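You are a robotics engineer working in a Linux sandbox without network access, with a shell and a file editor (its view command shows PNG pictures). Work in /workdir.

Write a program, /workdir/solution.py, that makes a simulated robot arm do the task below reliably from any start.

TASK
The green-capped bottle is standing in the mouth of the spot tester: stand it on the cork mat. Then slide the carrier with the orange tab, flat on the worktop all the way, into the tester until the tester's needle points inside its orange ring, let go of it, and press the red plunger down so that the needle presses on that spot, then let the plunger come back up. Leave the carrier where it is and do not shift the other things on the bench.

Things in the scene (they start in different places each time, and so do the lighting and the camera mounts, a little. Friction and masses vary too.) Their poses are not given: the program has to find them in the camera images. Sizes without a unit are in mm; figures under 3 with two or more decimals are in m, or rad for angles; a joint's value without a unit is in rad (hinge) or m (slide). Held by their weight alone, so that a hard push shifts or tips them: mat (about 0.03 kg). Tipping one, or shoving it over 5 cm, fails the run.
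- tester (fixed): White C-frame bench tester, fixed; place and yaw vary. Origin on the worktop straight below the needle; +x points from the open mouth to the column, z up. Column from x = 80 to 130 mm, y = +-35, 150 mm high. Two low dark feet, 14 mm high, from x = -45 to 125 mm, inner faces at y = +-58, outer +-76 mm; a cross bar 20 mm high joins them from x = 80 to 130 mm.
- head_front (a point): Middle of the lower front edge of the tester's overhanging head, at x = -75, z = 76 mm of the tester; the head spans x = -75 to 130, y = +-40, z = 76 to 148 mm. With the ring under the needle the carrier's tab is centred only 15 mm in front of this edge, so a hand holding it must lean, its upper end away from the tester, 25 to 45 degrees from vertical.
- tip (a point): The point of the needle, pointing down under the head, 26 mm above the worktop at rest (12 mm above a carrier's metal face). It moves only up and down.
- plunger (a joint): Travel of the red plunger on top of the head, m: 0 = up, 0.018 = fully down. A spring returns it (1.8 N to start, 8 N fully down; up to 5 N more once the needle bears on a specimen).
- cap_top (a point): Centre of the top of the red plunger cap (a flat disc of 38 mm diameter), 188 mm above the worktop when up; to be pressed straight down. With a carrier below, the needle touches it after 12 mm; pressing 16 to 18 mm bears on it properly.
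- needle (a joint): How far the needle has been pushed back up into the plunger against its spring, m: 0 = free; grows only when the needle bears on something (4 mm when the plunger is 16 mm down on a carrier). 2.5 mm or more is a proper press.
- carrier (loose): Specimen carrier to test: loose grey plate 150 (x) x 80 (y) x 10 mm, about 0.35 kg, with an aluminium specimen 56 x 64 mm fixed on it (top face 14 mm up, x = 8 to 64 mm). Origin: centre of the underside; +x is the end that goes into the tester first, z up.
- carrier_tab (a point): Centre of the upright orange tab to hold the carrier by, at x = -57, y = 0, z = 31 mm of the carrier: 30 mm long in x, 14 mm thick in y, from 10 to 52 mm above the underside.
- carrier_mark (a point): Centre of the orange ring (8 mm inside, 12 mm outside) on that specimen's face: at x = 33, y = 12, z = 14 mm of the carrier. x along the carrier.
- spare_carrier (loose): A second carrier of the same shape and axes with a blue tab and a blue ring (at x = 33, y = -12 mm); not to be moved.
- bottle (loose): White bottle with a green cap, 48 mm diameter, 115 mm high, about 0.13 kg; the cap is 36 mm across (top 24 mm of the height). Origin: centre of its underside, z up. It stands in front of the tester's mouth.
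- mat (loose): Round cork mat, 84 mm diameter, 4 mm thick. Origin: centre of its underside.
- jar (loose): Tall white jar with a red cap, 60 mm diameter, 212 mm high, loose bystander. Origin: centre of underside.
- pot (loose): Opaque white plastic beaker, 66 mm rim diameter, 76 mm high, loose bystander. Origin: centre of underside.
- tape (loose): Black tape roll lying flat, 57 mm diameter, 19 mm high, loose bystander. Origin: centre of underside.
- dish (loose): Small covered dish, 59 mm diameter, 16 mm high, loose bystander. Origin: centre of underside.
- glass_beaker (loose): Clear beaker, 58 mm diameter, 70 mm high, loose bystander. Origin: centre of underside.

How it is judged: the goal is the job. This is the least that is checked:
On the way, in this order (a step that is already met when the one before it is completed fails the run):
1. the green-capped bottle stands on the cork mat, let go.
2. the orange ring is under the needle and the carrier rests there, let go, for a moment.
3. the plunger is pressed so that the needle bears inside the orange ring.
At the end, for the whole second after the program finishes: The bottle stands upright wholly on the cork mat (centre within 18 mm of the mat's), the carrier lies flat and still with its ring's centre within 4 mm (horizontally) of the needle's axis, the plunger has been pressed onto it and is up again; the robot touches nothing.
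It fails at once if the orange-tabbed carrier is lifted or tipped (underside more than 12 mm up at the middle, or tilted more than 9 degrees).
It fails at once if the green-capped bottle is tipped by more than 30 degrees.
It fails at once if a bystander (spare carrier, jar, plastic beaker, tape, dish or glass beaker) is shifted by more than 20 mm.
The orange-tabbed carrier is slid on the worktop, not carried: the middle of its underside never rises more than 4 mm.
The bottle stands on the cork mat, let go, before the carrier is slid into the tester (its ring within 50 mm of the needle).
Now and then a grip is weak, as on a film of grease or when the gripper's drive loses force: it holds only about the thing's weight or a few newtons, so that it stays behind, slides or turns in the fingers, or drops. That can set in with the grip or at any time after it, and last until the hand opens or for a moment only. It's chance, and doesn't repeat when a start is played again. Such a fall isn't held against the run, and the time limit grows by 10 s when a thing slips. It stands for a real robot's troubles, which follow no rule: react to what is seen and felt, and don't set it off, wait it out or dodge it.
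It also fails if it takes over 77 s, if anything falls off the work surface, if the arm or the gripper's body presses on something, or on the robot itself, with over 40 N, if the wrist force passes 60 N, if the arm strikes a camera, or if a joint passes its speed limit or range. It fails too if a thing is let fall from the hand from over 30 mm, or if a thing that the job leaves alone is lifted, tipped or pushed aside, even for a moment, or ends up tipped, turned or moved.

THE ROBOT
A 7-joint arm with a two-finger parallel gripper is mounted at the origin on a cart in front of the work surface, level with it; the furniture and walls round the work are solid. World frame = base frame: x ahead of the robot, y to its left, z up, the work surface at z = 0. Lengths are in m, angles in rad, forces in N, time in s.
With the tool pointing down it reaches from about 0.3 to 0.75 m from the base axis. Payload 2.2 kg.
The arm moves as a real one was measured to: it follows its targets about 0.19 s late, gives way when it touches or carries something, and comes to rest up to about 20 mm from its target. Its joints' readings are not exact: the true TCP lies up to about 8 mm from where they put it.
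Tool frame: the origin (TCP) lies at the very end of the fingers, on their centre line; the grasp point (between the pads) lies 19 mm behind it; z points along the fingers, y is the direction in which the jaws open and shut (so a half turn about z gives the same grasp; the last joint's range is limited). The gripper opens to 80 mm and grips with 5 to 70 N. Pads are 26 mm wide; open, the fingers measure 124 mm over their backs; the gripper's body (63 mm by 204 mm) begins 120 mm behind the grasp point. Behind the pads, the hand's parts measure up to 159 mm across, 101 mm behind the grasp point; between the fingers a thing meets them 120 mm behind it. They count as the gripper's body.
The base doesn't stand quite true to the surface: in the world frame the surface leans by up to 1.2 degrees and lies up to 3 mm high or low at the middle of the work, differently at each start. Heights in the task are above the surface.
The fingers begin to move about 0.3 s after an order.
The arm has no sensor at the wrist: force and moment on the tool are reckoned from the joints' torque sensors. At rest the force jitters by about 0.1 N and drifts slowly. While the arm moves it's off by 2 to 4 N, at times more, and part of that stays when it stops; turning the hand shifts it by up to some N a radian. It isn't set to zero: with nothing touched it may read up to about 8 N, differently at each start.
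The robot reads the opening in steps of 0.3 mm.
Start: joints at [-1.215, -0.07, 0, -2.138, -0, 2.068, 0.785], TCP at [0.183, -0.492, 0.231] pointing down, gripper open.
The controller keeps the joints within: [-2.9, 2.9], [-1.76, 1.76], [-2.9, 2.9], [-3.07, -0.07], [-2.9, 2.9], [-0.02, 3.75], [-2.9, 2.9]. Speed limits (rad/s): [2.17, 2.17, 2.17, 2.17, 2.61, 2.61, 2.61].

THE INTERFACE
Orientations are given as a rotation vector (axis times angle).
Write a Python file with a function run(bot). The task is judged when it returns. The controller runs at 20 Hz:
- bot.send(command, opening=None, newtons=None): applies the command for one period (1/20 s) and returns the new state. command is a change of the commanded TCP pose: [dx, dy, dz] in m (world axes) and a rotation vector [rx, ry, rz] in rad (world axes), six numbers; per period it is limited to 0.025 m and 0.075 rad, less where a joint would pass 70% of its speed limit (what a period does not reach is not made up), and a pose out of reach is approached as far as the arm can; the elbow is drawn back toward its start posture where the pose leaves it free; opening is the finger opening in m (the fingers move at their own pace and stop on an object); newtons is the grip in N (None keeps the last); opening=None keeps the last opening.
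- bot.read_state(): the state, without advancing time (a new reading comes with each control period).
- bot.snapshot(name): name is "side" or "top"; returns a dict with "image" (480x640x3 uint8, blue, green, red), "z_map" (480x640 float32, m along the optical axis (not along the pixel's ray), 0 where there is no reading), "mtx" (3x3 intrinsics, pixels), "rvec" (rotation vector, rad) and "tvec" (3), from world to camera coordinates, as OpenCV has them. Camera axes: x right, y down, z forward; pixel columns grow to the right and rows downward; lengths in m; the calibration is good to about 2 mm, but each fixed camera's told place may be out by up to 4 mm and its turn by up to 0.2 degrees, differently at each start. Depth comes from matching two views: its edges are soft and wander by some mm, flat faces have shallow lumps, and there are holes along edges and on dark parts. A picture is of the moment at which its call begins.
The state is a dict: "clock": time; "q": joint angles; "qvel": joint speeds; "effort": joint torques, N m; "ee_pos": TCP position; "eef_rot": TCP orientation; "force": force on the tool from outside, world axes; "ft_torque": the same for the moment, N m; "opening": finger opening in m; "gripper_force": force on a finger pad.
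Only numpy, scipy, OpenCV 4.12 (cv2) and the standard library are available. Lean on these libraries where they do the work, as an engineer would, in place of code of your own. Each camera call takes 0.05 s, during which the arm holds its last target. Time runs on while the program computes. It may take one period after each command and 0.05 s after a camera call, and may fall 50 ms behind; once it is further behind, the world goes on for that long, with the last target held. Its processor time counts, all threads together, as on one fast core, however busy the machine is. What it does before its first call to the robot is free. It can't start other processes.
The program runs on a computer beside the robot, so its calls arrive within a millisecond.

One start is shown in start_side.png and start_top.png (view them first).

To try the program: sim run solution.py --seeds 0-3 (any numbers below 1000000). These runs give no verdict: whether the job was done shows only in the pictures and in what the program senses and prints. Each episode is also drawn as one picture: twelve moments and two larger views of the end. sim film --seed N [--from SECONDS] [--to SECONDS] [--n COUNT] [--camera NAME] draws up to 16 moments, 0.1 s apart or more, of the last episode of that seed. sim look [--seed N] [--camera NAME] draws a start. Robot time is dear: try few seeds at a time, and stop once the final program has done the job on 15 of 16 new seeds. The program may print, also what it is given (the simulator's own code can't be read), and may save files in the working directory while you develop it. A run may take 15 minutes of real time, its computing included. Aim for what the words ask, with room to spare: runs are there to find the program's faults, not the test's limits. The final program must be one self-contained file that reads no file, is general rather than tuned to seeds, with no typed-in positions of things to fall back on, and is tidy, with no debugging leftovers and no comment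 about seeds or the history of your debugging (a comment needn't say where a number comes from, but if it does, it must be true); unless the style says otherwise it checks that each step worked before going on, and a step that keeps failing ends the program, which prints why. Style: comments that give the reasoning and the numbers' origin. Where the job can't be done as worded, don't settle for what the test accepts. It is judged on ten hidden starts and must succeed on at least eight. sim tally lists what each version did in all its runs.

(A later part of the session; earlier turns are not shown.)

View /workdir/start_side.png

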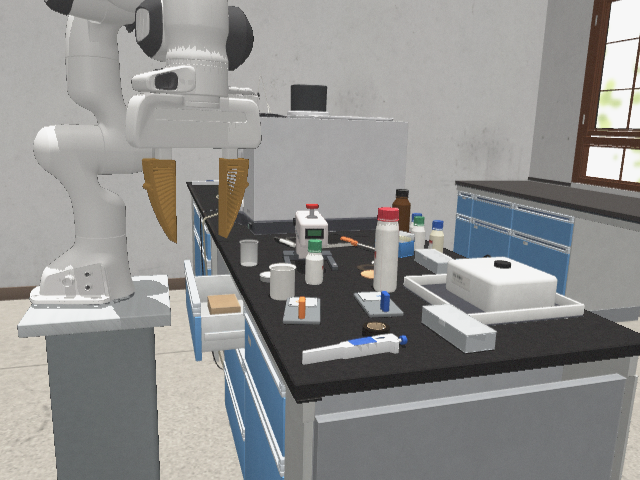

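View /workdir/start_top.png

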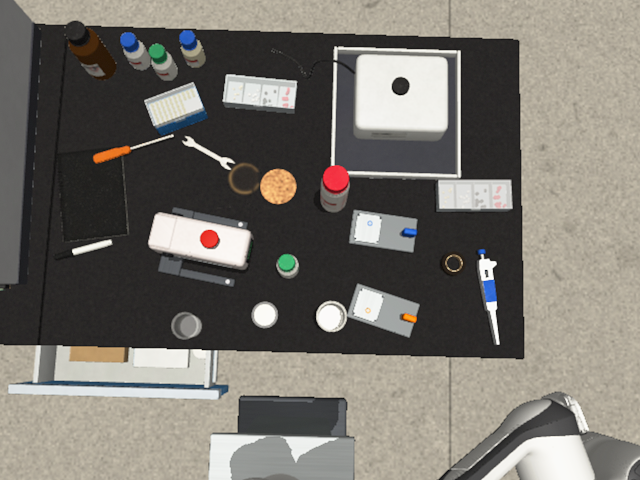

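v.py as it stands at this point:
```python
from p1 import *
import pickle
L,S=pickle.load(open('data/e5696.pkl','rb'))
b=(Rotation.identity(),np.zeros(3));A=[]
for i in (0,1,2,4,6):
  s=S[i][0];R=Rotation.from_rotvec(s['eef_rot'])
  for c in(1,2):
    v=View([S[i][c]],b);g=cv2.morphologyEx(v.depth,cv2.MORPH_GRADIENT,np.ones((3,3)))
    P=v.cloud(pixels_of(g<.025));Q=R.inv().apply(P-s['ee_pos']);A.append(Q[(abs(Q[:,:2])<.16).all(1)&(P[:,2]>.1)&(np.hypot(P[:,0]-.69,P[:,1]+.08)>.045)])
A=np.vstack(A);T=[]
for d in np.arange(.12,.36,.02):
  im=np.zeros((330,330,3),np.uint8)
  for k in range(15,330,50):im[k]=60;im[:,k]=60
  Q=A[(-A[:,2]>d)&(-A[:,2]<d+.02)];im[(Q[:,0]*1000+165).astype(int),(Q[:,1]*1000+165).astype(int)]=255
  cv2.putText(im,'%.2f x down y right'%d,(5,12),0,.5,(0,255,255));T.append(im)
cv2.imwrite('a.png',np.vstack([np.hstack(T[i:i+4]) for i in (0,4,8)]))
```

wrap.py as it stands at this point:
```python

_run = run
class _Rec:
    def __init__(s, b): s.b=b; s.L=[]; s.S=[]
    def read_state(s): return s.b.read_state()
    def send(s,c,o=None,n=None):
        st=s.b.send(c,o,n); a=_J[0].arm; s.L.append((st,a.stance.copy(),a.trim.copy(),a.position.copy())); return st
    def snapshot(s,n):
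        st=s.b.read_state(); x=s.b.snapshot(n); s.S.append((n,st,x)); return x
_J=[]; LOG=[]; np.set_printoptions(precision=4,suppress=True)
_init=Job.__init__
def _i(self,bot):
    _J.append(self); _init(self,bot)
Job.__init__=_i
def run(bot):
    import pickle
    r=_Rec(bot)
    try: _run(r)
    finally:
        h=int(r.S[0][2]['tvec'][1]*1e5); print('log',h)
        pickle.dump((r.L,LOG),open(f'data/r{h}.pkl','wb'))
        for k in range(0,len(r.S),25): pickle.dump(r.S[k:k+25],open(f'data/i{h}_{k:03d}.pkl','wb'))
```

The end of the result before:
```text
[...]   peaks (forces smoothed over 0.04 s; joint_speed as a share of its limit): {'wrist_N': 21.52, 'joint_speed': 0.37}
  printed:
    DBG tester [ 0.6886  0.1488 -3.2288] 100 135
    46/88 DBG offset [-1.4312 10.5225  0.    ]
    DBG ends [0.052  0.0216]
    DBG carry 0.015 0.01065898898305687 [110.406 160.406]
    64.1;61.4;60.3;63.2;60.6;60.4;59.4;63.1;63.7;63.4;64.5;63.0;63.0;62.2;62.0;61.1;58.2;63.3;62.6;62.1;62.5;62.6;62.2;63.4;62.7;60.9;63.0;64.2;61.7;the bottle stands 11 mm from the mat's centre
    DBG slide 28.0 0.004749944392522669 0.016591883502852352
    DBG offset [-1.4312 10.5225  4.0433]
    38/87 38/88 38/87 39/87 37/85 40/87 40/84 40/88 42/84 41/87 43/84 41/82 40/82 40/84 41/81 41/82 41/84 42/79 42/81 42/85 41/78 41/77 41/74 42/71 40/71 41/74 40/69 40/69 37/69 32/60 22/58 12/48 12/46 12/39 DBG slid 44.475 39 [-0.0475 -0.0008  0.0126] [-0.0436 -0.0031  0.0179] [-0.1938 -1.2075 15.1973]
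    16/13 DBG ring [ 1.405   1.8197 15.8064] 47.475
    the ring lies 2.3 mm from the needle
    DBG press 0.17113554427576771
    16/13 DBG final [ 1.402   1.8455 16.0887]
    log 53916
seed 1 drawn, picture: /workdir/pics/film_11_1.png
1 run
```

View /workdir/pics/film_11_1.png

```bash
cd /workdir; cat > lg.py <<'E'
import pickle,sys,glob
exec(open('dev.py').read())
np.set_printoptions(precision=1,suppress=True,linewidth=220)
def load(h):
    L,H=pickle.load(open(f'data/r{h}.pkl','rb'));S=sum([pickle.load(open(f,'rb')) for f in sorted(glob.glob(f'data/i{h}_*'))],[]);return L,H,S
def show(L,b,t0,t1,k):
    for st,s,tr,p in [r for r in L if t0<=r[0]['clock']<=t1][::k]:
        e=(b[0].inv()*Rotation.from_rotvec(st['eef_rot'])*hand_rotation(*s[3:]).inv()).as_rotvec()
        print('%.2f'%st['clock'],s[:3]*1e3,'e',(p-s[:3])*1e3,np.rint(e*1e3).astype(int),'tr',np.rint(tr*1e3).astype(int),'F',st['force'],'%.1f %.0f'%(st['opening']*1e3,st['gripper_force']))
def crop(S,cam,t,b,pt,r=50,z=4):
    n,st,x=min([s for s in S if s[0]==cam],key=lambda s:abs(s[1]['clock']-t))
    u=View([x],b).project(np.array(pt) if pt is not None else st['ee_pos']+[0,0,.03])[0]
    im=cv2.resize(cv2.getRectSubPix(x['image'],(2*r+1,2*r+1),tuple(np.rint(u))),None,fx=z,fy=z,interpolation=cv2.INTER_CUBIC);cv2.putText(im,'%.1f'%st['clock'],(3,14),0,.5,(0,255,255));return im
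E
cat > v.py <<'E'
from lg import *
L,H,S=load(53916);b=find_bench([s[2] for s in S[:5]])
show(L,b,0,58,7)
for t,m in H:print(t,m*1e3)
T=[crop(S,'side',t,b,None) for t in (10,12.5,14,15,16,19)]+[crop(S,'top',t,b,p) for t,p in((3,None),(25,[.38,.22,0]),(48,[.55,.1,0]))]
cv2.imwrite('a.png',np.vstack([np.hstack(T[i:i+3]) for i in(0,3,6)]))
E
python3 v.py
```

View /workdir/a.png

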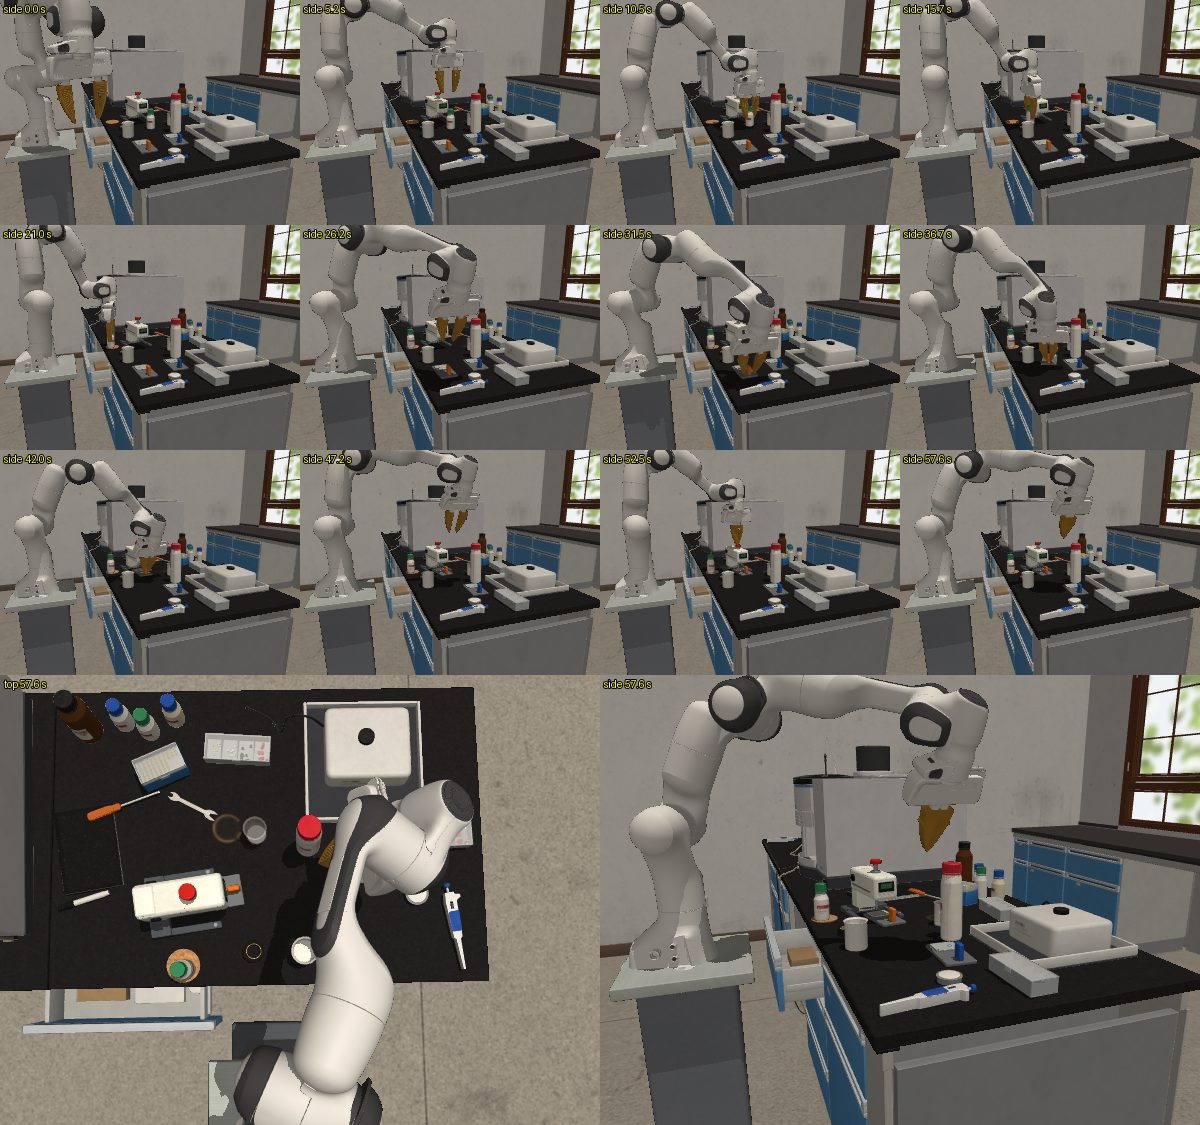

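```text
0.62 [ 179.  -489.7  219.1] e [ 0.   0.  -2.1] [  8 -11   0] tr [ 0  0  0 -2  2  0] F [-0.1 -3.8 -1.2] 80.5 0
0.97 [ 206.7 -464.3  253.3] e [-24.4 -24.2 -31.7] [-23 -13  16] tr [ -1   0   3 -12  16  -5] F [-1.4 -2.8 -1.4] 74.2 0
1.32 [ 293.5 -384.5  262. ] e [-61.2 -57.4  -2.6] [-72  -3  32] tr [  0   4  10  -6  14 -14] F [ 0.4 -4.3  0. ] 39.9 0
1.68 [ 386.3 -299.1  262. ] e [-62.4 -49.8   6.8] [-77 -11  27] tr [  3   3   4  22  -4 -25] F [ 0.5 -3.7 -2.4] 4.8 0
2.02 [ 479.2 -213.7  262. ] e [-64.9 -55.1  -0.6] [-59 -20  17] tr [  9  -2   0  42   3 -20] F [ 0.7 -4.3 -3.2] 0.6 0
2.38 [ 563.2 -136.5  262. ] e [-51.6 -49.5  -2.9] [-43  -8  20] tr [ 13   2   4  41  13 -11] F [ 0.2 -3.5 -3.7] 0.6 0
2.73 [ 585.3 -116.1  262. ] e [-2.5 -5.  -2. ] [-3  7  5] tr [ 11   3   7  43   6 -18] F [-0.5 -3.5 -5.5] 0.6 0
3.08 [ 585.3 -116.1  262. ] e [ 7.8 -2.5  0.1] [ 11   3 -10] tr [  4   3   9  32  -5 -15] F [-1.6 -4.  -4.1] 0.6 0
3.42 [ 585.3 -116.1  262. ] e [ 7.1 -2.6  3. ] [ 6  2 -9] tr [-4  8  7 18 -9  1] F [-1.2 -3.8 -4.1] 0.6 0
3.77 [ 585.3 -116.1  262. ] e [-1.9  2.8  2. ] [-1 12  5] tr [ -7   7   3  13 -19   7] F [ 0.2 -2.7 -6.6] 0.6 0
4.38 [581. -81. 262.] e [ -1.3 -22.1  -0.9] [ 85  11 -32] tr [  0   5   3  12 -32  -3] F [-2.6 -4.6 -6.2] 0.6 0
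4.73 [573.2 -12.4 259. ] e [ 15.1 -46.2   2.8] [164  35 -54] tr [ -5   6   4 -15 -18  -8] F [ 1.4 -4.9 -3. ] 31.0 0
5.08 [569.7  18.6 188.9] e [ 4.8  1.3 61.8] [ 22  14 -16] tr [-12  -1   0 -33 -25 -16] F [-0.1 -0.4  0.6] 66.2 0
5.43 [569.7  18.6 145. ] e [-13.9   0.7  16.8] [-19   1 -14] tr [ -7  -7  -6 -11 -26  -7] F [-0.9 -4.5 -2.2] 79.9 0
5.78 [569.7  18.6 145. ] e [-12.   -9.5  -9. ] [-14  -5 -10] tr [  0   0   1   8 -28  17] F [-0.6 -4.1 -0.7] 79.9 0
6.13 [569.7  18.6 145. ] e [-1.9 -2.8  0.2] [ -8 -23   8] tr [  7   6   6  27 -10  16] F [-0.5 -2.6 -1.9] 79.9 0
6.48 [569.7  18.6 125.1] e [ 1.5  0.8 20.9] [ 3 -4  1] tr [ 6  7  1 31 12  7] F [ 1.3 -3.  -1.3] 79.9 0
6.83 [569.7  18.6  80.9] e [-1.3  1.5 32.2] [11 23  0] tr [ 8  5 -4 20 -5  5] F [ 0.7 -1.3 -1. ] 79.9 0
7.18 [569.7  18.6  46.8] e [ 2.4  2.7 15.8] [15  5  2] tr [  5   1  -4   0 -25   7] F [-0.6 -2.7 -2.3] 79.9 0
7.53 [569.7  18.6  42.5] e [-0.7 -0.6 -2.7] [-1 -3  8] tr [  4   0   1 -11 -27  -4] F [-1.1 -2.9 -0.3] 79.9 0
7.88 [569.7  18.6  42.5] e [-0.5 -0.2 -2.9] [-6 -4  1] tr [  5   1   5  -4 -20 -11] F [ 0.3 -3.2 -0.2] 79.9 0
8.23 [569.7  18.6  42.5] e [ 2.6 -2.2 -0.2] [ -9 -10  -2] tr [  3   3   8   8  -9 -10] F [ 0.8 -2.3 -0. ] 79.9 0
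8.58 [569.7  18.6  42.5] e [ 1.5 -0.5  0.3] [-3 -3 -9] tr [-1  6  7 20  5 -3] F [ 0.1 -3.2 -0.4] 79.9 0
8.93 [569.7  18.6  42.5] e [-1.   1.1 -0.4] [ 2  4 -5] tr [ 0  4  7 21  3 11] F [-0.3 -2.8 -0.5] 73.9 0
9.28 [569.7  18.6  42.5] e [ 0.  -0.9  0.4] [0 2 3] tr [ 1  5  7 18 -3 12] F [ 0.  -3.1 -0.4] 44.7 30
9.73 [569.7  18.6  49.2] e [ 0.   0.3 -6.2] [0 2 2] tr [ 1  6  7 21 -6  4] F [ 0.4 -2.7 -1.1] 44.7 30
10.18 [569.7  18.6  57.5] e [ 1.3  0.2 -6.3] [-1 -3 -3] tr [ 0  4 12 19 -3  4] F [ 2.  -3.3 -2.2] 44.7 30
10.58 [568.7  18.1  57.5] e [-0.1  0.3  3. ] [-1  1 -8] tr [ 0  5 10 22  0 10] F [ 1.6 -2.8 -2.8] 44.7 30
11.03 [555.8  11.2  57.5] e [11.4  5.4  2. ] [  0   5 -51] tr [ 0  4  6 22 -3 11] F [ 2.7 -1.7 -2.7] 44.7 30
11.48 [540.8   3.1  57.5] e [ 7.   4.7 -3.2] [  0  15 -55] tr [ -4   1   8  23 -23  19] F [ 2.6 -3.1 -2.7] 44.7 30
11.93 [530.1  -2.2  57.5] e [3.4 1.1 2. ] [  1  -4 -47] tr [ -2   3   8  21 -32  22] F [ 2.4 -2.7 -2.9] 44.7 30
12.33 [522.2  -6.1  57.5] e [2.6 2.7 0.1] [  1  -1 -64] tr [  1   3   6  20 -25  20] F [ 2.7 -1.6 -1.7] 44.7 30
12.78 [515.7  -8.9  57.5] e [ 4.3  0.3 -0.7] [  0   1 -61] tr [  1   3   8  18 -26  21] F [ 0.9  0.6 -2.2] 44.7 30
13.23 [510.3 -10.2  57.5] e [1.8 0.5 0.9] [  1  -1 -55] tr [  0   5   7  18 -26  21] F [ 2.2  0.7 -2.2] 44.7 30
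13.68 [505.4  -9.2  57.5] e [ 2.  -0.9 -0.3] [  1   0 -48] tr [  2   4   7  17 -24  22] F [ 3.5  1.9 -2.5] 44.7 30
14.08 [500.4  -4.3  57.5] e [ 3.6 -3.9 -0.2] [  1   0 -64] tr [  1   5   8  15 -25  21] F [ 3.1  2.6 -2.5] 44.7 30
14.53 [494.8   7.2  57.5] e [ 2.5 -7.5  0.4] [  2   0 -58] tr [  0   6   7  12 -25  22] F [ 2.3  3.2 -3.5] 44.7 30
14.98 [488.1  30.8  57.5] e [  3.5 -13.4  -0.2] [  3   0 -39] tr [  1   8   7   7 -24  24] F [ 2.5  2.2 -2.5] 44.7 30
15.43 [475.3  67.9  57.5] e [  9.3 -20.6   0. ] [ 2  1 26] tr [  0   7   7   1 -25  21] F [ 2.9  3.8 -2.2] 44.7 30
15.83 [453.2  98.8  57.5] e [ 13.3 -15.1  -0.1] [-2  1 62] tr [ -1   6   7   0 -26  -8] F [ 1.1  3.7 -3.5] 44.7 30
16.28 [429.7 122.3  57.5] e [ 11.5 -12.6   0.2] [-8 -1 48] tr [ -2   7   7   9 -27 -27] F [ 2.4  4.2 -2.7] 44.7 30
16.73 [411.6 144.2  57.5] e [  6.8 -10.7   0.5] [-1 -1 42] tr [ -1   9   6  18 -24 -27] F [ 1.7  2.3 -1.8] 44.7 30
17.18 [400.5 167.1  57.5] e [  5.1 -13.4   0.1] [-1 -1 41] tr [  0   9   6  18 -23 -27] F [ 2.3  3.6 -2.3] 44.7 30
17.58 [392.2 196.5  57.5] e [  3.7 -18.4  -0.1] [-2 -2 37] tr [  1  10   6  21 -21 -26] F [ 3.4  1.4 -2.7] 44.7 30
18.03 [382.3 221.9  57.5] e [  1.8 -11.5   1.4] [ 0 -9 -4] tr [  5  14   5  25 -13 -22] F [ 1.6  1.9 -3. ] 44.7 30
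18.43 [381.3 223.8  57.5] e [0.1 2.5 2.8] [  3 -10  -2] tr [  6  13   1  21   3 -14] F [ 1.9 -0.2 -1.8] 44.7 30
18.78 [381.3 223.8  57.5] e [ 1.1  1.6 -2. ] [ 3  0 -9] tr [ 5  9  1 14 11 -5] F [ 2.7  0.1 -2.9] 44.7 30
19.13 [381.3 223.8  57.5] e [ 0.8  1.4 -2.6] [ 2  3 -8] tr [2 7 5 9 8 9] F [ 3.  -0.9 -2.5] 44.7 30
19.48 [381.3 223.8  55. ] e [-0.   1.9  0. ] [ 2  4 -2] tr [ 2  4  8  6 -1 20] F [ 3.7 -1.3 -2.7] 44.7 30
19.83 [381.3 223.8  46.2] e [0.8 1.  9.4] [1 3 2] tr [ 1  1  8  2 -8 20] F [ 2.8 -1.  -2.9] 44.7 30
20.18 [381.3 223.8  37.5] e [-3.5 -3.1 12.6] [-5  5  8] tr [  3   3   1   8 -18  11] F [ 2.5  0.3 -2.4] 44.7 30
20.53 [381.3 223.8  45.3] e [-1.1 -1.9  0.2] [ 1 -4  8] tr [  6   7  -1  11 -16  -2] F [1.4 0.2 1. ] 45.3 20
20.88 [381.3 223.8  45.3] e [-0.3 -0.6  0.3] [ 1 -5  1] tr [  8   9  -2   9  -7 -12] F [ 1.9 -0.3 -2.5] 70.9 0
21.23 [381.3 223.8  48.6] e [ 2.2  1.5 -4.3] [ 2 -3 -3] tr [  6   7  -1   6   2 -10] F [ 3.1 -0.5 -2. ] 79.9 0
21.58 [381.3 223.8  95.1] e [  3.4   1.4 -44.7] [-5  7 -4] tr [ 2  5  3  5  5 -3] F [ 4.3  1.  -2.4] 79.9 0
21.93 [381.3 223.8 133.9] e [  5.5   0.8 -24.7] [-6 -6 -4] tr [-4  3 11 17 -4  6] F [ 1.3  0.4 -1.1] 79.9 0
22.28 [381.3 223.8 178.3] e [ -1.9  -3.1 -31.2] [-5 -9 -2] tr [-6  5  7 26 13 14] F [ 3.1  0.1 -1.3] 79.9 0
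22.63 [398.5 195.2 256.5] e [-17.4  24.3 -51.4] [-12 -25  71] tr [-2  9  9 35 10 16] F [ 2.   2.2 -1.6] 79.9 0
22.98 [445.4 117.  262. ] e [-36.5  56.2  10.4] [-27 -68 143] tr [ 2  4  8 24 21  3] F [ 1.6 -0.3 -0.7] 79.9 0
23.33 [494.3  35.4 262. ] e [-37.2  49.2   4.6] [-49 -31 127] tr [10  6  1 20 35 -3] F [ 1.5 -1.8 -2.4] 79.9 0
23.68 [543.3 -46.2 262. ] e [-31.6  56.1  -3.2] [-55 -12 134] tr [13  5  2 29 19  1] F [ 3.3 -2.7 -4.3] 79.9 0
24.03 [ 580.6 -108.4  262. ] e [-20.1  35.   -0.2] [-32 -10  87] tr [ 12   1   5  26  10 -12] F [ 1.  -5.2 -5.2] 79.9 0
25.07 [ 573.9 -132.8  262. ] e [19.5 14.   0.3] [-3 12  1] tr [ 10   4   5  31   6 -17] F [ 0.6 -3.6 -4.4] 79.9 0
25.43 [ 513.4 -221.   262. ] e [62.4 63.6 -2.1] [ 6 10  9] tr [  2   5   6  27 -11   4] F [ 0.5 -3.9 -4. ] 59.3 0
25.77 [ 457.  -303.3  234.3] e [40.8 40.3 28.3] [ 6 -9 11] tr [ -5  10   7  16 -16  22] F [-1.3 -5.1 -2.4] 42.0 0
26.12 [ 448.9 -315.1  122.5] e [-4.1  4.6 91.4] [ 8 -3  3] tr [-4 11  1  1 -5 25] F [-4.  -5.7 -3.2] 42.0 0
26.48 [ 448.9 -315.1   65.4] e [-3.  10.9 25.2] [-5 23 16] tr [  1   4  -5   0 -15  12] F [-0.7 -4.7 -6.1] 42.0 0
26.82 [ 448.9 -315.1   65.4] e [-4.1  3.  -9.1] [-2  8  2] tr [  6  -3   2   9 -40  -5] F [-1.1 -5.1 -3.3] 42.0 0
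27.18 [ 448.9 -315.1   65.4] e [ 2.2 -3.7 -1.6] [  2 -18  -4] tr [  7   0   7  11 -34   2] F [-1.1 -6.5 -4.7] 42.0 0
27.52 [ 448.9 -315.1   65.4] e [6.7 0.7 1.3] [  3 -22   9] tr [ 0  2  6  4 -6  1] F [-1.7 -5.4 -5.4] 42.0 0
27.88 [ 448.8 -313.2   61.9] e [ 2.  -3.4  3.5] [-4 -1  2] tr [ -5   2   5   6  11 -11] F [-0.4 -4.1 -4. ] 42.0 0
28.23 [ 448.5 -303.2   42.9] e [-2.2 -6.5 17.4] [12 10 -2] tr [-5  4  3  5  4 -8] F [ 1.  -5.9 -5.5] 42.0 0
28.57 [ 448.2 -296.5   30.5] e [-1.7 -0.2  9.1] [ 1  3 -2] tr [-1  1 -3 -9 -8 -5] F [-1.2 -5.6 -4.2] 42.0 0
28.93 [ 448.2 -296.3   30.1] e [-0.6  1.7 -0.7] [-4 -1 -3] tr [  1  -3  -4  -3 -10  -1] F [-0.5 -4.3 -5.7] 42.0 0
29.27 [ 448.2 -296.3   30.1] e [-2.2 -0.1 -1. ] [-3 -3 -1] tr [ 4 -4 -1  4 -7  6] F [-0.  -3.6 -5.1] 42.0 0
29.62 [ 448.2 -296.3   24.1] e [ 2.  -1.   4.8] [-4 -7  7] tr [ 3 -2 -1 13  3  1] F [-0.5 -4.8 -3.8] 42.0 0
29.98 [ 448.2 -296.3   17.1] e [-0.6  0.8  4.3] [7 4 2] tr [ 2 -2 -1 11  8 -9] F [-1.2 -5.  -4.3] 42.0 0
30.32 [ 448.2 -296.3   10.1] e [-1.9  1.   6.1] [ 7  5 -1] tr [  5  -5  -2  -2  -3 -10] F [-2.3 -4.3 -4.2] 42.0 0
30.68 [ 448.2 -296.3   20.1] e [ 0.2 -0.3 -3.9] [2 1 0] tr [ 5 -4 -4 -9 -9 -8] F [-1.5 -2.  -1. ] 42.0 2
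31.02 [ 448.2 -296.3   20.1] e [ 1.2 -0.5 -3.3] [ 1 -1  2] tr [  4  -3   0 -13  -8 -11] F [-0.8 -2.7 -3.1] 42.0 1
31.38 [ 448.2 -296.3   20.1] e [ 2.5 -1.5 -2. ] [-3 -2 -2] tr [  0  -1   3 -11  -4 -12] F [-0.7 -4.2 -4.6] 42.0 0
31.73 [ 448.2 -296.3   20.1] e [ 2.7 -2.7 -0.2] [-6 -4 -2] tr [-3  2  5 -2  2 -7] F [-1.9 -4.4 -4.5] 42.0 0
32.08 [ 448.2 -296.3   20.1] e [ 1.  -1.1 -0.6] [-3 -1  0] tr [-7  5  6  7  9 -5] F [-1.7 -4.3 -4.2] 42.0 0
32.42 [ 448.2 -296.3   20.1] e [-0.2  0.3 -0.6] [-1  0  0] tr [-7  5  7 10  9 -5] F [-1.6 -4.3 -5.2] 11.9 40
32.88 [ 449.9 -294.5   19.6] e [-2.1 -1.2 -0. ] [-2  1  3] tr [-6  5  6 12  9 -2] F [-2.4 -5.2 -4.2] 11.9 40
33.27 [ 453.5 -289.2   19.6] e [-4.7 -4.6  0. ] [ 0  7 39] tr [-3  6  4 15  5 -7] F [-3.3 -5.7 -2.5] 11.9 40
33.73 [ 459.9 -278.8   19.6] e [-5.5 -6.6  0.2] [ 5 10 50] tr [  2   8   3  10 -13 -31] F [-2.9 -6.4 -3.1] 11.9 40
34.17 [ 467.4 -262.9   19.6] e [-2.4 -7.7 -0.3] [ 1 -3 31] tr [  1   8   2   4 -17 -40] F [-2.8 -6.1 -2.6] 11.9 40
34.62 [ 474.1 -243.4   19.6] e [ -4.4 -12.3  -0.4] [ 1 -2 18] tr [  1   9   2   3 -11 -33] F [-3.2 -6.4 -1.3] 11.9 40
35.02 [ 480.3 -221.5   19.6] e [ -2.3 -11.6  -0.4] [ 0  1 19] tr [  1   9   2   1 -10 -28] F [-4.6 -7.2 -1.9] 11.9 40
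35.48 [ 486.9 -198.2   19.6] e [ -3.4 -11.8  -0.5] [0 0 8] tr [ -1   9   2   1 -10 -26] F [-5.  -6.7 -2. ] 11.9 40
35.92 [ 494.5 -174.8   19.6] e [ -4.2 -10.8  -0.5] [0 0 6] tr [  1   9   1   1 -11 -24] F [-4.3 -7.  -1.3] 11.9 40
36.38 [ 503.2 -151.6   19.6] e [ -4.9 -12.7  -0.5] [0 0 2] tr [  1   8   1   0 -12 -25] F [-4.6 -6.3 -2.4] 11.9 40
36.77 [ 512.7 -129.    19.6] e [ -5.3 -12.5  -0.6] [ 0 -1  1] tr [  1   8   1   1 -11 -23] F [-3.3 -7.3 -3.1] 11.9 40
37.23 [ 523.4 -106.6   19.6] e [ -5.5 -10.9  -0.6] [0 0 2] tr [  1   8   0   2 -11 -23] F [-3.9 -7.2 -3.1] 11.9 40
37.67 [534.5 -84.8  19.6] e [ -6.1 -10.   -0.6] [-1  1  6] tr [  2   7  -1   2 -12 -24] F [-3.7 -6.3 -3.8] 11.9 40
38.12 [543.2 -62.9  19.6] e [ -5.3 -12.1  -0.5] [ 0  0 14] tr [  4   7  -2   4 -13 -26] F [-3.6 -6.  -2.6] 11.9 40
38.52 [545.3 -40.8  19.6] e [  4.  -13.5  -0.7] [ 1 -5 22] tr [  1   8  -2   4  -9 -27] F [-4.8 -7.4  0.2] 12.2 40
38.98 [540.  -19.7  19.6] e [ 8.5 -9.8 -0.5] [2 1 5] tr [ -6  10   0   2  -1 -22] F [-2.7 -7.  -1.1] 12.2 40
39.42 [532.2  -1.8  19.6] e [ 2.2 -6.  -0.2] [  2  10 -29] tr [ -8   7   0  -3  -9 -16] F [-4.6 -6.3 -2.8] 12.2 40
39.88 [527.6  13.4  19.6] e [-0.1 -9.8 -0.6] [ -9  -3 -58] tr [ -4   6   0  -1 -23   7] F [-6.1 -6.6 -4.4] 11.9 40
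40.27 [528.6  28.8  19.6] e [-7.3 -6.3 -0.9] [ -7  -6 -58] tr [  0   7  -2  13 -11  31] F [-4.6 -5.8 -6.5] 11.9 40
40.73 [533.8  45.5  19.6] e [-6.4 -8.1 -0.8] [  2  -1 -38] tr [ 6  3 -4 20 -7 32] F [-3.3 -6.3 -4. ] 11.9 40
41.12 [541.9  63.4  19.6] e [ -2.8 -12.5  -1. ] [  1  -3 -48] tr [ 6  5 -5 16 -2 25] F [-1.  -6.7 -2.8] 11.9 40
41.48 [552.1  81.6  19.6] e [ -6.3 -10.   -1.1] [  0   0 -54] tr [ 3  4 -6 15  2 26] F [-3.8 -6.2 -1.9] 11.9 40
41.83 [561.6  96.4  19.6] e [-7.7 -9.1 -1.1] [  0   0 -36] tr [ 5  3 -6 16  0 29] F [-2.  -7.7 -2.2] 11.9 40
42.17 [567.8 105.   19.6] e [-2.7 -5.4 -1.3] [  2  -2 -17] tr [ 6  5 -6 13  2 25] F [-1.1 -6.7 -1.5] 11.9 40
42.52 [569.7 107.6  19.6] e [ 1.4  0.  -1.3] [ 1 -1 -3] tr [ 3  3 -6 10  6 22] F [-0.7 -5.3 -2.7] 11.9 40
42.88 [569.7 107.6  19.6] e [ 1.6  0.2 -1.3] [0 0 0] tr [ 0  2 -6  9  5 24] F [-1.3 -5.2 -2. ] 11.9 40
43.23 [569.7 107.6  19.6] e [ 1.5  0.1 -1.5] [-1 -1  3] tr [-3  2 -5 10  7 21] F [-1.1 -4.5 -0.7] 12.2 40
43.58 [569.7 107.6  19.6] e [ 1.5  0.1 -1.5] [-1 -1  3] tr [-5  2 -4 12  9 15] F [-0.2 -4.1 -0.4] 12.2 40
43.92 [569.7 107.6  19.6] e [ 1.4  0.  -1.5] [-2 -1  3] tr [-8  2 -2 15 11  8] F [ 0.5 -4.  -1. ] 12.2 40
44.27 [569.7 107.6  19.6] e [ 1.3 -0.  -1.5] [ 1  2 -1] tr [-10   2  -1  16  10   6] F [ 0.4 -3.8 -1.9] 12.2 40
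44.62 [570.6 107.4  18.2] e [-0.7 -0.2 -0. ] [ 1  3 -1] tr [-11   2  -1  15   5   8] F [ 1.3 -4.6 -2.8] 12.8 20
44.98 [570.6 107.4  18.2] e [-4.1 -0.9 -2.4] [-1  9  2] tr [-8  3  0 14 -3 10] F [-0.3 -6.4 -0.6] 28.6 2
45.33 [570.6 107.4  18.2] e [-5.1 -0.5 -2.3] [-2  7  4] tr [ -2   5   3  16 -15   3] F [ 0.1 -6.1 -3.5] 42.0 0
45.67 [572.4  97.1  37.8] e [ -4.6   9.  -18.4] [-3 -2 -2] tr [  4   4   6  18 -25  -1] F [-0.8 -5.4 -5.1] 42.0 0
46.02 [573.8  88.9  55.6] e [  3.2   4.7 -10. ] [ -2 -14  -3] tr [ 2  3 11 27 -9  7] F [-1.9 -5.3 -5.4] 42.0 0
46.38 [573.8  88.9 128.8] e [  1.    0.5 -57.3] [15 -1 12] tr [-2  1  7 20  3  6] F [-0.1 -6.6 -5.4] 42.0 0
46.73 [575.   68.7 240.3] e [  2.7  22.2 -70.2] [13 -3 10] tr [ -6  -2  14  -5   2 -11] F [ 1.2 -4.2 -4.2] 42.0 0
47.08 [581.1 -41.1 262. ] e [-10.7  80.5   9.9] [-23  -5 -12] tr [ -5  -4   9   0  15 -10] F [-1.4 -2.3 -1.8] 42.0 0
47.42 [ 585.2 -114.1  262. ] e [-13.4  32.7   7.9] [  2  11 -22] tr [ 3 -4  2 23  9 19] F [-0.2 -7.6 -2.8] 42.0 0
47.92 [579.9 -79.1 262. ] e [  8.  -38.1  -4.2] [67 17 -4] tr [ 3  0  4  4 -5 29] F [ 1.3 -5.9 -3.9] 42.0 0
48.27 [564.7  26.9 262. ] e [ 27.8 -75.6   2.5] [107  28  -5] tr [ -4   7   5 -24 -17   1] F [ 0.5 -5.3 -2.3] 11.3 0
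48.62 [549.1 135.3 258.6] e [ 15.8 -52.6   9.1] [ 68  32 -23] tr [-11   2  -2 -27 -30 -25] F [-0.8 -2.3 -2.1] 0.6 0
48.98 [542.6 180.8 212.5] e [ -8.1 -13.8  30.6] [  7   0 -20] tr [ -7  -6  -3  -7 -34 -21] F [ 0.3 -2.8 -0.8] 0.6 0
49.33 [542.6 180.8 200. ] e [-11.5  -6.4   0.7] [ -5  -2 -20] tr [  1  -4  -2   7 -24  -3] F [ 1.4 -3.6 -2.8] 0.6 0
49.67 [542.6 180.8 200. ] e [-5.9 -6.7 -3.6] [-2 -8 -8] tr [  8   4   3  14 -21  21] F [-0.5 -3.8 -0.8] 0.6 0
50.02 [542.6 180.8 200. ] e [3.9 1.1 2.2] [  3 -17   7] tr [ 8  6  2 12 -1 20] F [-0.2 -3.9 -0.2] 0.6 0
50.38 [542.6 180.8 199.3] e [ 3.   0.3 -1. ] [-3  3  5] tr [ 3  4  2 10 11  9] F [-0.1 -2.8  0.9] 0.6 0
50.73 [542.6 180.8 194. ] e [ 2.  -1.6  3.6] [-7  5  4] tr [ 0  6  4 20  2  1] F [ 0.2 -3.8  2.1] 0.6 0
51.08 [542.6 180.8 188.8] e [-0.8  0.2  6.2] [-3 12  1] tr [ -2   7   1  30 -10  -6] F [ 1.4 -2.3  1. ] 0.6 0
51.42 [542.6 180.8 183.5] e [-1.5  0.6  3.3] [ 2  4 -3] tr [  1   6   0  31 -24  -4] F [-1.5 -2.1  2. ] 0.6 1
51.77 [542.6 180.8 178.3] e [-0.5  0.6  5. ] [ 2 -3 -3] tr [  2   5  -2  26 -24   2] F [-1.3 -2.1  2.8] 0.6 2
52.12 [542.6 180.8 173. ] e [-0.6  0.5  7.5] [ 2 -6 -3] tr [  4   4  -6  21 -16   8] F [-0.7 -2.2  3.7] 0.6 2
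52.48 [542.6 180.8 167.8] e [-0.6  0.5  8.6] [ 0 -3 -1] tr [  5   3 -12  19  -6  14] F [-1.8 -2.1  7.8] 0.6 4
52.83 [542.6 180.8 162.5] e [-0.5  0.4  9.1] [-1  0  2] tr [  6   2 -19  20  -3  12] F [-4.8 -2.  16. ] 0.6 8
53.17 [542.6 180.8 171.1] e [-0.4  0.4 -0.1] [0 0 0] tr [  7   1 -25  22  -3   9] F [-6.5 -1.8 20.6] 0.6 10
53.52 [542.6 180.8 171.4] e [-0.3  0.4 -0.1] [ 2  0 -1] tr [  7   0 -25  19  -3  10] F [-6.4 -1.3 16.3] 0.6 8
53.88 [542.6 180.8 180.8] e [-0.2  0.4 -9.3] [1 0 0] tr [  8  -1 -24  16  -3  11] F [-6.7 -1.5 14.7] 0.6 7
54.23 [542.6 180.8 196. ] e [  0.1   0.3 -21.2] [0 0 0] tr [  8  -2 -18  14  -2  10] F [-5.  -0.2  6.4] 0.6 4
54.58 [542.6 180.8 206.2] e [  5.1  -2.4 -22.3] [ 0 -4 -2] tr [  4   0 -10  14   4  12] F [-2.1 -2.8  0.4] 0.6 1
54.92 [547.4 147.1 253.8] e [ -0.5  28.1 -49.2] [-52  -8  18] tr [-2  4 -3 20  2 14] F [-0.3 -0.3 -3.1] 0.6 0
55.27 [562.4  42.8 262. ] e [-11.8  74.2  -7.2] [-98 -25  32] tr [-3  1  4 36 -3 12] F [ 1.1 -1.8 -1.6] 0.6 0
55.62 [578.2 -66.7 262. ] e [-22.4  62.3   3.9] [-82 -16  25] tr [ 3  6  4 41 -2 22] F [-0.4 -3.4 -2.6] 0.6 0
55.98 [ 585.3 -116.1  262. ] e [-11.2  25.1  -1.5] [-24   1  12] tr [10  7  1 35 -4 27] F [ 0.5 -5.6 -3.8] 0.6 0
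32.525 [-47.5  -0.8  12.6]
32.775 [-47.4  -0.8  12. ]
33.025 [-47.5  -0.8  11.2]
33.275 [-47.4  -1.   10.9]
33.525 [-47.3  -1.1  13. ]
33.775 [-47.1  -1.1  11.6]
34.025 [-46.9  -1.2  11.5]
34.275 [-46.7  -1.3  11.5]
34.525 [-46.4  -1.3  12. ]
34.775 [-46.2  -1.4  13. ]
35.025 [-46.1  -1.5  14.3]
35.275 [-45.8  -1.6  17.6]
35.525 [-45.7  -1.6  15.3]
35.775 [-45.5  -1.6  14. ]
36.025 [-45.4  -1.7  14.9]
36.275 [-45.2  -1.7  13.8]
36.525 [-45.   -1.7  13.8]
36.775 [-44.8  -1.8  13.3]
37.025 [-44.7  -2.   14.7]
37.275 [-44.6  -2.1  13.4]
37.525 [-44.4  -2.2  13.3]
37.775 [-44.2  -2.3  14.3]
38.025 [-44.   -2.4  14. ]
38.275 [-43.7  -2.5  15.9]
38.525 [-43.4  -2.4  15.7]
38.775 [-43.1  -2.3  16.7]
39.025 [-43.1  -2.2  18.5]
39.275 [-43.   -2.2  17.5]
39.525 [-43.2  -2.3  19.3]
39.775 [-43.2  -2.6  25.2]
40.025 [-43.4  -2.6  19.7]
40.275 [-43.7  -3.   18.7]
40.525 [-43.8  -3.   13.8]
40.775 [-43.8  -3.8  18.4]
```

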